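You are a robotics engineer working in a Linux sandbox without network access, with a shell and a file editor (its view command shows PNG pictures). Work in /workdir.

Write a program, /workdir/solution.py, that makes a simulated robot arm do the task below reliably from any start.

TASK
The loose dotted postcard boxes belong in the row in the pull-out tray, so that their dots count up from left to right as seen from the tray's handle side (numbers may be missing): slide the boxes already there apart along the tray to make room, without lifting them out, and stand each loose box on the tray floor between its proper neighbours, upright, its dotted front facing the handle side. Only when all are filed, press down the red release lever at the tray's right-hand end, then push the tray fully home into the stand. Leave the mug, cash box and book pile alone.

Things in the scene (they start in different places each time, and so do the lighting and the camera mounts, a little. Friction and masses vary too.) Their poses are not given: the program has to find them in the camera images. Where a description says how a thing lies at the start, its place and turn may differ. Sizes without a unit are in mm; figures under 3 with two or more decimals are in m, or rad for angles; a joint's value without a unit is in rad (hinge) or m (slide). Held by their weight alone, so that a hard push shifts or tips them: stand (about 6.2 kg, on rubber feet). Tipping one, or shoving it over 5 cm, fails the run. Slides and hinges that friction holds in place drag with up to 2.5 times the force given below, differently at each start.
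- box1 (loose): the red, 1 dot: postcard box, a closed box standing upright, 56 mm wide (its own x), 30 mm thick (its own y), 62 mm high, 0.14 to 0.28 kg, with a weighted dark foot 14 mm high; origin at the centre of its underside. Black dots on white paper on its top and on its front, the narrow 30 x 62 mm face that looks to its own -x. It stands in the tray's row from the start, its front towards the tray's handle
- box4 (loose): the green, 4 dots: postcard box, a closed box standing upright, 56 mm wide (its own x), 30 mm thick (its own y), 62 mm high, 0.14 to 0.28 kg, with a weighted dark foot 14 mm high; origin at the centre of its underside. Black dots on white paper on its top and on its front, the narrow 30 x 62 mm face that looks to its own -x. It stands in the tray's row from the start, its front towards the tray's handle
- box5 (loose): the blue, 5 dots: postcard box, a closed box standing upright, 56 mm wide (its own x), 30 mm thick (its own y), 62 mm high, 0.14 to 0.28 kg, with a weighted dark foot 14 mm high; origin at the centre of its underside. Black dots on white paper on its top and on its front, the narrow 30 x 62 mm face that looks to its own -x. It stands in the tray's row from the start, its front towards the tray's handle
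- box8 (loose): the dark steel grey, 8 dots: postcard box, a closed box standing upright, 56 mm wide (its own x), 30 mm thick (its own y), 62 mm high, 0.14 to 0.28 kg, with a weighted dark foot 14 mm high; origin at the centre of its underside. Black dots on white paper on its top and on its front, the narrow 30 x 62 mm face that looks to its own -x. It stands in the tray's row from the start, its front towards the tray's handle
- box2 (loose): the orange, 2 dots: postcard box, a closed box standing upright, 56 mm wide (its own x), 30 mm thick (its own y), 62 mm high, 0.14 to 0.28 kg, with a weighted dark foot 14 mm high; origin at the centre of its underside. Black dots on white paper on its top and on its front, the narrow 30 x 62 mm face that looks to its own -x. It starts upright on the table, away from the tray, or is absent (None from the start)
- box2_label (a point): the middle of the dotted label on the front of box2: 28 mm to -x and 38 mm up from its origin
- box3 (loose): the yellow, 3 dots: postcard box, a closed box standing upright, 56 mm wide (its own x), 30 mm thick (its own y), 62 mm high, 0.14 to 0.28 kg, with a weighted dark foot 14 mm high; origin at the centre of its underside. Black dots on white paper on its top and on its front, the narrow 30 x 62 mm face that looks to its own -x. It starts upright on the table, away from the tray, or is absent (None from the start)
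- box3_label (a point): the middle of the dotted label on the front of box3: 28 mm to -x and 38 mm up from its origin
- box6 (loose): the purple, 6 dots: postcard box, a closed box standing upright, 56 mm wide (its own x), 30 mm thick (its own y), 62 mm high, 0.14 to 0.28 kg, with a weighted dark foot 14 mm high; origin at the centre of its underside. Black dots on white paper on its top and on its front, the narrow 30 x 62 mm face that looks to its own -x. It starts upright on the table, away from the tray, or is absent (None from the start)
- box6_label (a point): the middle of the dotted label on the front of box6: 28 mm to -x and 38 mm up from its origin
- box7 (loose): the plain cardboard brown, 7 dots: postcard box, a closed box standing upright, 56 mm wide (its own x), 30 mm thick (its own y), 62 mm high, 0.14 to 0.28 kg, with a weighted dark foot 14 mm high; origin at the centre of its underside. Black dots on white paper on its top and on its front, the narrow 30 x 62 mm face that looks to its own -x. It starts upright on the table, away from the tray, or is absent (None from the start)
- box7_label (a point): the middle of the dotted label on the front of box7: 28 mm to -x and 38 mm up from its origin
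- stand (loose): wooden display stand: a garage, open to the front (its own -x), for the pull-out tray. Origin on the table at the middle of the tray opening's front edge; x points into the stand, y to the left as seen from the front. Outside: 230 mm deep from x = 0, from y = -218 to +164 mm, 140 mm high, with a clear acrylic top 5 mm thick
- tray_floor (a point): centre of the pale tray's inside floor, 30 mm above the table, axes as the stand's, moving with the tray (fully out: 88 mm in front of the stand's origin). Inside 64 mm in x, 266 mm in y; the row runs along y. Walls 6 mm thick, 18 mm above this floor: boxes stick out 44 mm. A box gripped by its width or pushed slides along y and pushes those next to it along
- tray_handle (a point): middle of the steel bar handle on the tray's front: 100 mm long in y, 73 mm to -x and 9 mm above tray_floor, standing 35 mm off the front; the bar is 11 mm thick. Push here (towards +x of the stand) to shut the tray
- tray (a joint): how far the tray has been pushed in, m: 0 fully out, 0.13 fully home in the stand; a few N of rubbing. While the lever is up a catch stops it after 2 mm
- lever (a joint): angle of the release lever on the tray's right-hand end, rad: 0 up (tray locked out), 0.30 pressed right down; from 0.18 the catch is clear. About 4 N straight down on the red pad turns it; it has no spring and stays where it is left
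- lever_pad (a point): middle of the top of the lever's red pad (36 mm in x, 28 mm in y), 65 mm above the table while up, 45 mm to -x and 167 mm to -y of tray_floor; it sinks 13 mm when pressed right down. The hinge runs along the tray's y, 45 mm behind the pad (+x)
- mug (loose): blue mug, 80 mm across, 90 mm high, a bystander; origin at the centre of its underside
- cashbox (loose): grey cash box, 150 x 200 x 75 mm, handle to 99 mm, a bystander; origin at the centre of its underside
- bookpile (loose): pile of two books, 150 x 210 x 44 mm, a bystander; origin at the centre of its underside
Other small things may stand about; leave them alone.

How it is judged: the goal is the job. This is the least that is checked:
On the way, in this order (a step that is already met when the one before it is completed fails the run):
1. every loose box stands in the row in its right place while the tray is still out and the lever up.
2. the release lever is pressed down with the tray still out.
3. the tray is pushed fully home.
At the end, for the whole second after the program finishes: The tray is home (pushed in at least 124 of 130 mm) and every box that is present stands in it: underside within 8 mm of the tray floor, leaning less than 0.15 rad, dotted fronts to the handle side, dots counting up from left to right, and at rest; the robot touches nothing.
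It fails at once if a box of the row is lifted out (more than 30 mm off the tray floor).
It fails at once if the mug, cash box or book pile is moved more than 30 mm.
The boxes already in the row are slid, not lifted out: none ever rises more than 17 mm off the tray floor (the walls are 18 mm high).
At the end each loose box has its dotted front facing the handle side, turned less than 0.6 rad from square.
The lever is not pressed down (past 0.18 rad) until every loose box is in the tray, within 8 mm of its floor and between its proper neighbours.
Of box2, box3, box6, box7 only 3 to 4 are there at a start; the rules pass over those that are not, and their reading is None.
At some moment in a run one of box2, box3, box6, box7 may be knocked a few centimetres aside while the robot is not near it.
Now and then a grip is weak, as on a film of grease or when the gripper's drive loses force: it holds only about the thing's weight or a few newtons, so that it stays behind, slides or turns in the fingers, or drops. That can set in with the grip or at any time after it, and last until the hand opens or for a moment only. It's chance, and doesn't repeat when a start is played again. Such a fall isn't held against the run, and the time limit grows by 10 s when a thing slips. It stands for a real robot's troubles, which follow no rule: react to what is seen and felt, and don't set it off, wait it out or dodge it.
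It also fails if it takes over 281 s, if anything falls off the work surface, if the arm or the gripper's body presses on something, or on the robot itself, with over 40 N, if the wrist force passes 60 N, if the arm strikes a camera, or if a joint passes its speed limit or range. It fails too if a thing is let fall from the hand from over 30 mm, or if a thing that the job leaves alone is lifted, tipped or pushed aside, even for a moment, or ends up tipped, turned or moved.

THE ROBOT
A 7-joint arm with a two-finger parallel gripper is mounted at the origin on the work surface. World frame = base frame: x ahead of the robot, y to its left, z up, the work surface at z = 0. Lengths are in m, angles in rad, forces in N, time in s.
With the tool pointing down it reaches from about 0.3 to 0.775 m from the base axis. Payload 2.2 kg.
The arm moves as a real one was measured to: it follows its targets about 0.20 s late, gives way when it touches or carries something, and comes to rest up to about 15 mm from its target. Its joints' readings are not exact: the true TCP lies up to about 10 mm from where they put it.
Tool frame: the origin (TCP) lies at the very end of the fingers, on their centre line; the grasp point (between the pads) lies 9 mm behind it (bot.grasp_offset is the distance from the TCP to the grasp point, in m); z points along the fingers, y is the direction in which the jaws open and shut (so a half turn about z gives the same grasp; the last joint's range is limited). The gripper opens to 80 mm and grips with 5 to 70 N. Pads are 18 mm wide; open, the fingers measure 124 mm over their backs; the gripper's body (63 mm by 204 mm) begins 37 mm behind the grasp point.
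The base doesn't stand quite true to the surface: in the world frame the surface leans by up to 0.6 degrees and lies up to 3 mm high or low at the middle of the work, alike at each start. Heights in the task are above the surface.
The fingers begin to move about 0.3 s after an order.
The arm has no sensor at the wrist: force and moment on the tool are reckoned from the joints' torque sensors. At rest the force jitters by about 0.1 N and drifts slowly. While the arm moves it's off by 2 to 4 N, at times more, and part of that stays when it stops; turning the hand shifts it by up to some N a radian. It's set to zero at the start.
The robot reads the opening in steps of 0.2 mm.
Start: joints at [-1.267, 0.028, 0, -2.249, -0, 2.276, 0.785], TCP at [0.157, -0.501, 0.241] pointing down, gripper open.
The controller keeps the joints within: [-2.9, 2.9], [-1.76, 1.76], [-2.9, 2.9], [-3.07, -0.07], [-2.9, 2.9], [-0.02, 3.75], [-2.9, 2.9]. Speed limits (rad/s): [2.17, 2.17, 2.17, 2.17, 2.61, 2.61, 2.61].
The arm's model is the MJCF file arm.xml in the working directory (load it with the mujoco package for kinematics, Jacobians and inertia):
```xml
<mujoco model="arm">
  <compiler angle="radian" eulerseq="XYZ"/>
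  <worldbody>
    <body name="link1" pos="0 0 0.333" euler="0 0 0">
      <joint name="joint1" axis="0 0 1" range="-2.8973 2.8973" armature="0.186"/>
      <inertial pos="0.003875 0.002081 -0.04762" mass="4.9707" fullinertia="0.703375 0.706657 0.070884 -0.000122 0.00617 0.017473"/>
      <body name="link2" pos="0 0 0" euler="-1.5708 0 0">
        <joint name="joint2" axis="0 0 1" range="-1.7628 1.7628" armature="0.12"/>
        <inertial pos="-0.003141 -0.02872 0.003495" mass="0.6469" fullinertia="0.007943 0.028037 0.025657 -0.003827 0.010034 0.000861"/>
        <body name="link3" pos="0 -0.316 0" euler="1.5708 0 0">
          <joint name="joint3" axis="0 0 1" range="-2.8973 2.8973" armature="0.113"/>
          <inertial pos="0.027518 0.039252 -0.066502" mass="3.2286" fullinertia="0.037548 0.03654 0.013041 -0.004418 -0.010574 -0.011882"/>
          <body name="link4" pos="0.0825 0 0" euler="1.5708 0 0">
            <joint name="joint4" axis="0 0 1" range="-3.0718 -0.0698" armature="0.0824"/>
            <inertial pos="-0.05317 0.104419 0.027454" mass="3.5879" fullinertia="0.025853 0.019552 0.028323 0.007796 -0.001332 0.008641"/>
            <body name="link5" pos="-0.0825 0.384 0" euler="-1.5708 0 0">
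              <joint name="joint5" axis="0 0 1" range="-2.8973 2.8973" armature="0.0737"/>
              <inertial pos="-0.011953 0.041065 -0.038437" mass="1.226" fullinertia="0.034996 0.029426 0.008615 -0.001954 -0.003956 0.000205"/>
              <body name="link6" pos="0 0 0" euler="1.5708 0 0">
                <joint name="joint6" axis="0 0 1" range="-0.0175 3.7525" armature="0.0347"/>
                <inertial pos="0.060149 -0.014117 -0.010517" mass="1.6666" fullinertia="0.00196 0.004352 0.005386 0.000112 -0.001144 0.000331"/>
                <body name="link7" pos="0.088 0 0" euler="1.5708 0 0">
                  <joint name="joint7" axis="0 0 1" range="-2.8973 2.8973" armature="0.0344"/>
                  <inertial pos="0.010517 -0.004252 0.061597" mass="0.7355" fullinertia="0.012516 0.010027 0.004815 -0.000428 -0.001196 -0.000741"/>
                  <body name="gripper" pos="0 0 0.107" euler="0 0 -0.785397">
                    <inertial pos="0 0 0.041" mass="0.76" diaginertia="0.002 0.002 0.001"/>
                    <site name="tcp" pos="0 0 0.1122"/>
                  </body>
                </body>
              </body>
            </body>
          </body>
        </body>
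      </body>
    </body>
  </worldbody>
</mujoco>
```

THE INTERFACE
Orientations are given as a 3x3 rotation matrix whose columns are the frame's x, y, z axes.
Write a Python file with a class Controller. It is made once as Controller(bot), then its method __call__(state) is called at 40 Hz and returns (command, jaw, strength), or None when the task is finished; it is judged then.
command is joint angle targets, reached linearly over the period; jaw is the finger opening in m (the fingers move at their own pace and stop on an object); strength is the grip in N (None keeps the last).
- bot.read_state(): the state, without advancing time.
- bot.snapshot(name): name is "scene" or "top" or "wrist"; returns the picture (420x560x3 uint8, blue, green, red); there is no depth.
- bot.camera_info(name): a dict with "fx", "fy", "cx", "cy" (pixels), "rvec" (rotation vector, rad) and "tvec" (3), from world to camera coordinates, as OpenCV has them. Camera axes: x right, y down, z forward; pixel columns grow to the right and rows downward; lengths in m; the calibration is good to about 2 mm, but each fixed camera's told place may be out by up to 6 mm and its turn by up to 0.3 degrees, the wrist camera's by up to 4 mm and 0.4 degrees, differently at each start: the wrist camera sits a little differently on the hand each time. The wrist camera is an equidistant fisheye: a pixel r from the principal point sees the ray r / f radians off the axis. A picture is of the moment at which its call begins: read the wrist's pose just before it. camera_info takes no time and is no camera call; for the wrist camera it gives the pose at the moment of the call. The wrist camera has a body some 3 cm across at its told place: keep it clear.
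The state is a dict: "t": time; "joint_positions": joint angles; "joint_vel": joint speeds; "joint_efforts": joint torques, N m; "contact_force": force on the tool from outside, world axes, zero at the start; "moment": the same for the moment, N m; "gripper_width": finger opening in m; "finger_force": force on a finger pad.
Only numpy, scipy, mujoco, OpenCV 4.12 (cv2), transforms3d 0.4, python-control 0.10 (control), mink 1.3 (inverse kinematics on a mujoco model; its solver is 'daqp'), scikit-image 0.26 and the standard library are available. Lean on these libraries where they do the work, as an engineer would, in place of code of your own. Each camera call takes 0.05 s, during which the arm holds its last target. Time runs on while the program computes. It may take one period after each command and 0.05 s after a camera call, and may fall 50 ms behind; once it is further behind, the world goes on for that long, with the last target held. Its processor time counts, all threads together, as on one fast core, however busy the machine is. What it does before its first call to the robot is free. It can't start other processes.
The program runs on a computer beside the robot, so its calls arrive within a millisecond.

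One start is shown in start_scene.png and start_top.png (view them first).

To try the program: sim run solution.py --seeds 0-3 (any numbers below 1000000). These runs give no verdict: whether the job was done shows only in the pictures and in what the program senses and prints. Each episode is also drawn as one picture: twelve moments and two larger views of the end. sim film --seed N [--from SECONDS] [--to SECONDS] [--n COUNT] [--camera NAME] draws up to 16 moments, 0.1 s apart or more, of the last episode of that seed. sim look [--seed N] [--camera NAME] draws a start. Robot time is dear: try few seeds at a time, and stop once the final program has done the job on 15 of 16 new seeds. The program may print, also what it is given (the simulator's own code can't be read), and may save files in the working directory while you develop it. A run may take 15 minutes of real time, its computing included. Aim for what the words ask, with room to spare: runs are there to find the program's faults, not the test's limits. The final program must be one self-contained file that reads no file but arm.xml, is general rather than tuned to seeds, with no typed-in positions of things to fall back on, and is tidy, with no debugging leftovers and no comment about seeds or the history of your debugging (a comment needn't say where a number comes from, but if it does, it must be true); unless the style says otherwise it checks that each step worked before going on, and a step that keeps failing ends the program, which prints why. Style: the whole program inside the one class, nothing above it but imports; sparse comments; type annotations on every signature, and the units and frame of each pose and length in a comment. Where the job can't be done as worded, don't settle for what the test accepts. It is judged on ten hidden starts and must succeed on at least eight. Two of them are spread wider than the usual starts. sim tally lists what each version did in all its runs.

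```bash
cd /workdir; ls -la; sim --help; nproc; python -c "import sys; print(sys.version)"
```

View /workdir/start_scene.png

View /workdir/start_top.png

```text
total 668
drwxr-xr-x  3 agent agent   4096 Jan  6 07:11 .
drwxr-xr-x 23 root  root    4096 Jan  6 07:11 ..
-rw-r--r--  1 agent agent   2541 Jan  1  1970 arm.xml
drwxr-xr-x  2 agent agent   4096 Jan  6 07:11 pics
-rw-r--r--  1 agent agent 357347 Jan  1  1970 start_scene.png
-rw-r--r--  1 agent agent 306854 Jan  1  1970 start_top.png
usage: sim [-h] {run,look,film,tally} ...

positional arguments:
  {run,look,film,tally}

options:
  -h, --help            show this help message and exit
4
3.13.15 (main, Aug  5 2026, 12:25:43) [GCC 15.3.0]
```

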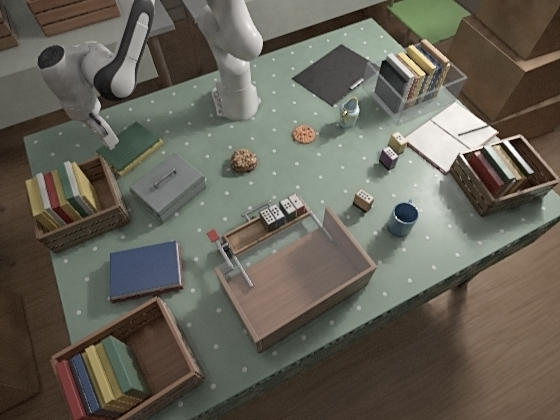

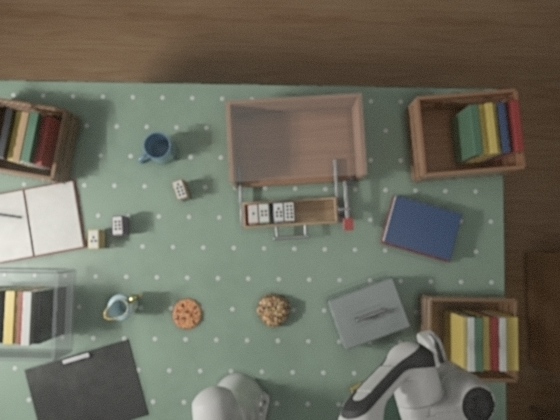

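```bash
cd /workdir; for c in run look film tally; do sim $c --help; done; ls pics; cat arm.xml | head -5; pip list 2>/dev/null
```

```text
usage: sim run [-h] [--seeds SEEDS] [--film] program

positional arguments:
  program

options:
  -h, --help     show this help message and exit
  --seeds SEEDS
  --film
usage: sim look [-h] [--seed SEED] [--camera CAMERA]

options:
  -h, --help       show this help message and exit
  --seed SEED
  --camera CAMERA
usage: sim film [-h] [--seed SEED] [--from START] [--to STOP] [--n N]
                [--camera CAMERA]

options:
  -h, --help       show this help message and exit
  --seed SEED
  --from START
  --to STOP
  --n N
  --camera CAMERA
usage: sim tally [-h] [program]

positional arguments:
  program

options:
  -h, --help  show this help message and exit
<mujoco model="arm">
  <compiler angle="radian" eulerseq="XYZ"/>
  <worldbody>
    <body name="link1" pos="0 0 0.333" euler="0 0 0">
      <joint name="joint1" axis="0 0 1" range="-2.8973 2.8973" armature="0.186"/>
```

```bash
cd /workdir; for s in 0 1 2 3 4 5; do sim look --seed $s --camera top; done; sim look --seed 0 --camera wrist; sim look --seed 1 --camera scene; ls pics
```

```text
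picture: /workdir/pics/look_1.png
picture: /workdir/pics/look_2.png
picture: /workdir/pics/look_3.png
picture: /workdir/pics/look_4.png
picture: /workdir/pics/look_5.png
picture: /workdir/pics/look_6.png
picture: /workdir/pics/look_7.png
picture: /workdir/pics/look_8.png
look_1.png
look_2.png
look_3.png
look_4.png
look_5.png
look_6.png
look_7.png
look_8.png
```

```bash
cd /workdir; python -c "
import cv2,numpy as np
im=[cv2.imread(f'pics/look_{i}.png') for i in range(1,9)]
print([i.shape for i in im])
cv2.imwrite('m.png',np.vstack([np.hstack(im[0:3]),np.hstack(im[3:6]),np.hstack(im[6:8]+[im[0]*0])]))
"
```

View /workdir/m.png

```text
[(420, 560, 3), (420, 560, 3), (420, 560, 3), (420, 560, 3), (420, 560, 3), (420, 560, 3), (420, 560, 3), (420, 560, 3)]
```

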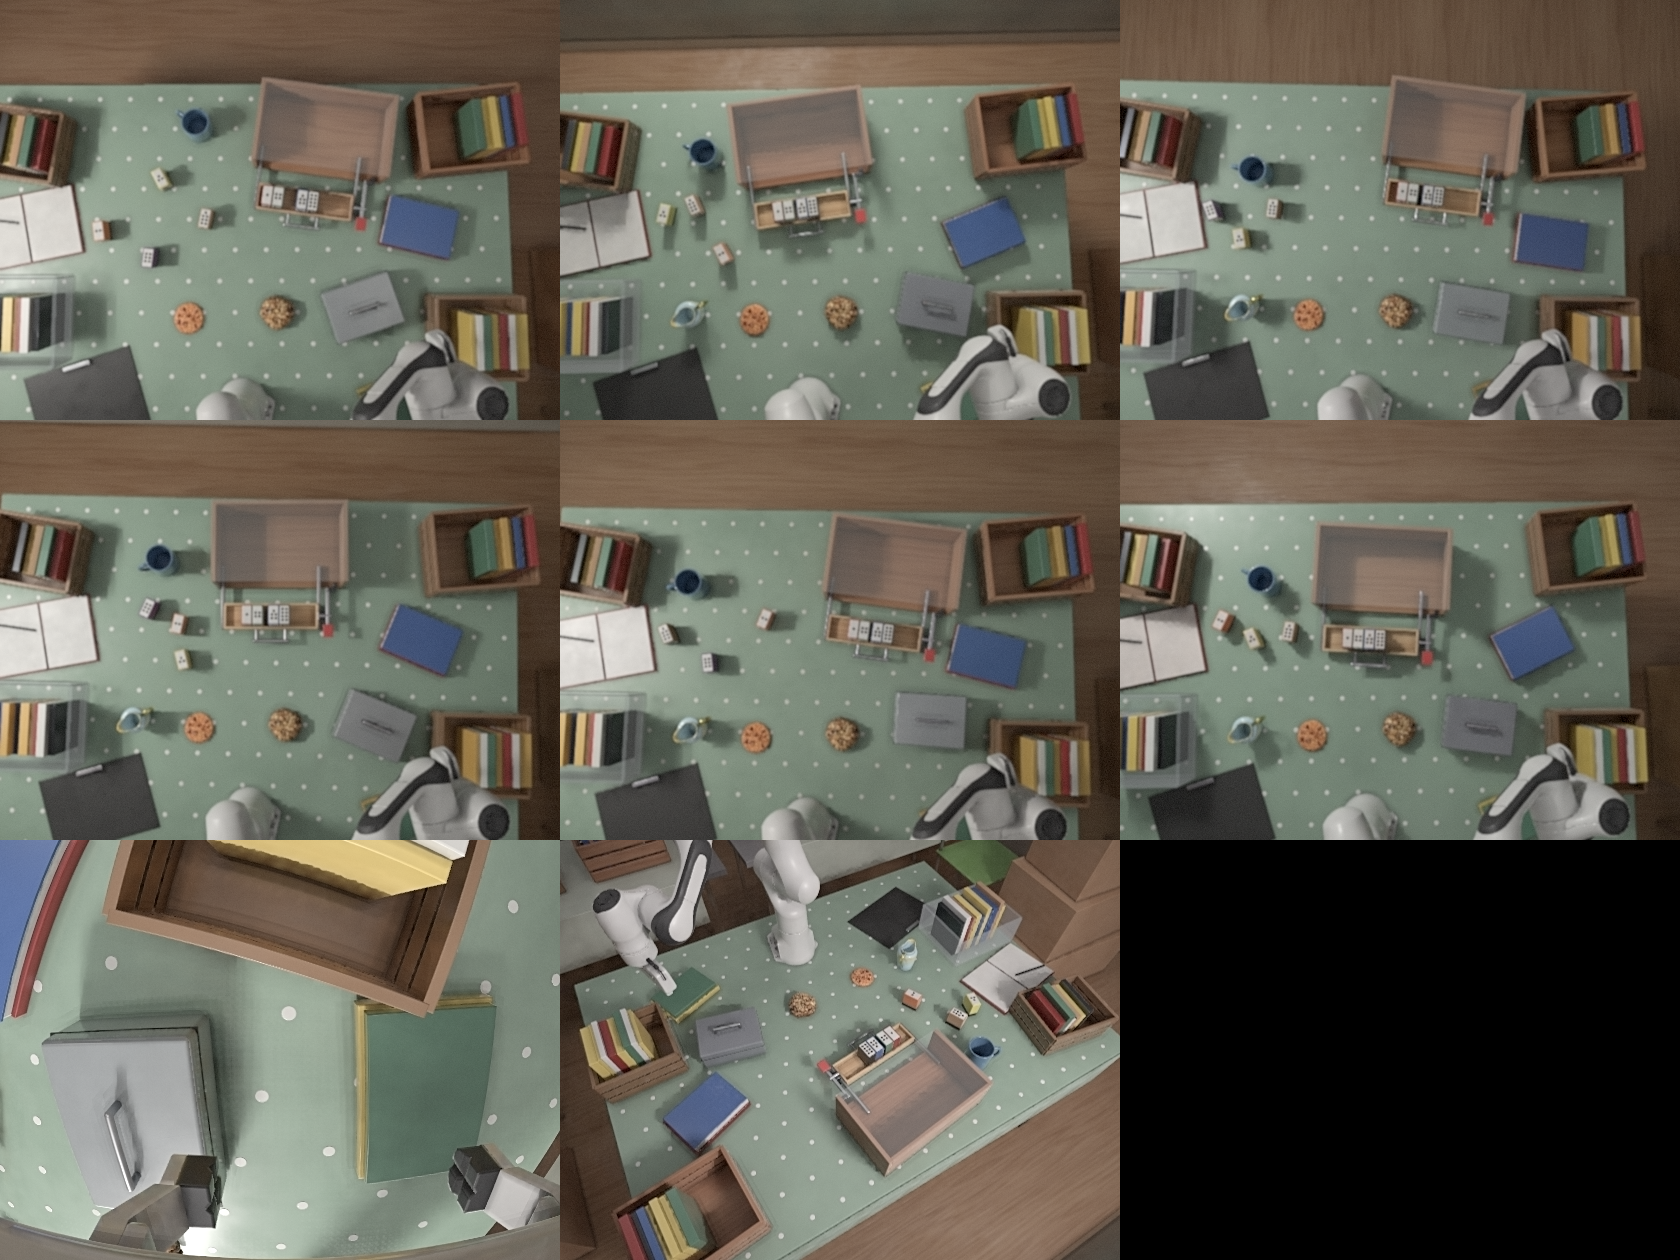

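```bash
mkdir -p /workdir/dev/data; cd /workdir; cat > dev/base.py <<'E'
import numpy as np, mujoco, cv2, pickle, time, os
from scipy.spatial.transform import Rotation as Ro
class Controller:
    def __init__(s, bot):
        s.bot=bot; s.m=mujoco.MjModel.from_xml_path('arm.xml'); s.d=mujoco.MjData(s.m)
        s.st=bot.read_state(); s.q=np.array(s.st['joint_positions']); s.jaw=0.08; s.f=20
        s.g=s.main(); s.log=[]; s.pics=[]
        s.p,s.R=s.fk(s.q)
    def fk(s,q):
        s.d.qpos[:]=q; mujoco.mj_kinematics(s.m,s.d); mujoco.mj_comPos(s.m,s.d)
        return s.d.site_xpos[0].copy(), s.d.site_xmat[0].reshape(3,3).copy()
    def ik(s,p,R,q):
        q=q.copy(); J=np.zeros((6,7))
        for i in range(4):
            a,B=s.fk(q); mujoco.mj_jacSite(s.m,s.d,J[:3],J[3:],0)
            e=np.r_[p-a,Ro.from_matrix(R@B.T).as_rotvec()]
            P=J.T@np.linalg.inv(J@J.T+1e-6*np.eye(6))
            n=np.zeros(7); n[2]=-0.02*q[2]
            q+=P@e+(np.eye(7)-P@J)@n
        return q
    def rot(s,yaw,tilt=0,ax=0):
        return (Ro.from_rotvec(tilt*np.array([np.sin(ax),-np.cos(ax),0]))*Ro.from_euler('z',yaw)*Ro.from_euler('x',np.pi)).as_matrix()
    def move(s,p,R,T):
        p0,R0=s.p,s.R; w=Ro.from_matrix(R@R0.T).as_rotvec(); p=np.array(p,float)
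        n=int(T*40)
        for i in range(1,n+1):
            u=i/n; u=u**3*(10-15*u+6*u*u)
            s.p=p0+u*(p-p0); s.R=Ro.from_rotvec(u*w).as_matrix()@R0
            s.q=s.ik(s.p,s.R,s.q); yield
    def wait(s,T):
        for i in range(int(T*40)): yield
    def snap(s,n):
        st=s.bot.read_state(); ci=s.bot.camera_info(n); im=s.bot.snapshot(n)
        s.pics.append(dict(name=n,ci=ci,im=im,st=st,fk=s.fk(st['joint_positions'])))
        return s.pics[-1]
    def __call__(s,st):
        s.st=st
        try: next(s.g)
        except StopIteration:
            pickle.dump((s.log,s.pics),open(f'dev/data/{s.tag}_{time.time():.3f}.pkl','wb')); return None
        s.log.append(dict(st,cmd=s.q.copy(),p=s.p.copy(),jaw=s.jaw))
        return s.q,s.jaw,s.f
E
cat dev/base.py > e1.py; cat >> e1.py <<'E'
    tag='e1'
    def main(s):
        s.snap('top'); s.snap('scene'); s.snap('wrist')
        print(s.st, s.bot.grasp_offset,[p['ci'] for p in s.pics])
        yield from s.move([0.42,-0.2,0.3],s.rot(0),2.5)
        for p,y in [([0.45,-0.05,0.25],0),([0.47,-0.05,0.16],0),([0.52,-0.08,0.17],1.57),([0.52,0.05,0.17],-1.5),([0.45,0.3,0.25],0),([0.5,0.25,0.2],1.57),([0.53,0.25,0.12],1.57)]:
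            yield from s.move(p,s.rot(y),3 if abs(y)>1 else 2); yield from s.wait(1.0); s.snap('wrist'); s.snap('top'); s.snap('scene')
            print(p,s.fk(s.st['joint_positions'])[0]-p,s.st['contact_force'])
        s.jaw=0; yield from s.wait(1.5); s.snap('wrist')
        s.jaw=0.056; yield from s.wait(1.5); s.snap('wrist')
E
time sim run e1.py --seeds 3; ls dev/data pics
```

```text
seed 3: ran (33.1 s)
  peaks (forces smoothed over 0.04 s; joint_speed as a share of its limit): {'wrist_N': 0.65, 'joint_speed': 0.77}
  printed:
    {'t': 0.0, 'joint_positions': array([-1.26708165e+00,  2.84041406e-02,  9.42894624e-05, -2.24888861e+00,
            5.43538597e-05,  2.27626233e+00,  7.85418678e-01]), 'joint_vel': array([ 7.57389906e-05,  1.39592639e-04,  5.99128715e-05, -6.99582559e-04,
           -1.55446712e-05, -2.08388778e-04,  2.23501515e-04]), 'joint_efforts': array([  0.27405746, -29.2260861 ,   0.2860038 ,  20.86958304,
             0.48035783,   2.31197382,   0.06816995]), 'contact_force': array([0., 0., 0.]), 'moment': array([-0.00374667, -0.00520855, -0.00796477]), 'finger_force': 0.0, 'gripper_width': 0.080411} 0.0088 [{'fx': 479.68532790027524, 'fy': 479.68532790027524, 'cx': 282.7186059221061, 'cy': 215.995026427477, 'rvec': array([ 2.22005561, -2.16900857,  0.04816909]), 'tvec': array([-0.10533244,  0.52322388,  1.43720119])}, {'fx': 388.3954198005154, 'fy': 388.3954198005154, 'cx': 280.34100530128615, 'cy': 213.10495476849763, 'rvec': array([ 2.27822757,  1.38680512, -0.3895104 ]), 'tvec': array([-0.14293049, -0.43569218,  1.56138652])}, {'fx': 352.24816997302713, 'fy': 352.24816997302713, 'cx': 281.24459419838104, 'cy': 211.426589936301, 'rvec': array([-0.45969596,  3.01197575,  0.51760666]), 'tvec': array([0.01918041, 0.45243007, 0.51195615])}]
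    [0.45, -0.05, 0.25] [-0.00183733 -0.00132019  0.00070433] [-2.09136855  0.36582724 -2.31606525]
    [0.47, -0.05, 0.16] [-0.00467724  0.00017848 -0.00028454] [-0.84798834 -0.69345019 -1.95815238]
    [0.52, -0.08, 0.17] [-0.00300876  0.00322788 -0.00153371] [-1.69328049 -1.47528671 -3.34689621]
    [0.52, 0.05, 0.17] [-0.00047985 -0.00294135 -0.00194283] [-1.18922165 -2.32060908 -1.616848  ]
    [0.45, 0.3, 0.25] [-0.00295857 -0.00095488 -0.0037976 ] [-1.10911509 -1.2444416  -0.90216338]
    [0.5, 0.25, 0.2] [-0.00758924 -0.00080066 -0.00051253] [-1.20284513 -1.34206071 -2.42910471]
    [0.53, 0.25, 0.12] [-0.0074077  -0.00059537  0.00054861] [-3.07241959 -3.844258   -3.34938732]
seed 3 drawn, picture: /workdir/pics/film_1_3.png
1 run
dev/data:
e1_1799219642.879.pkl

pics:
film_1_3.png
look_1.png
look_2.png
look_3.png
look_4.png
look_5.png
look_6.png
look_7.png
look_8.png

real	0m26.064s
user	0m0.029s
sys	0m0.000s
```

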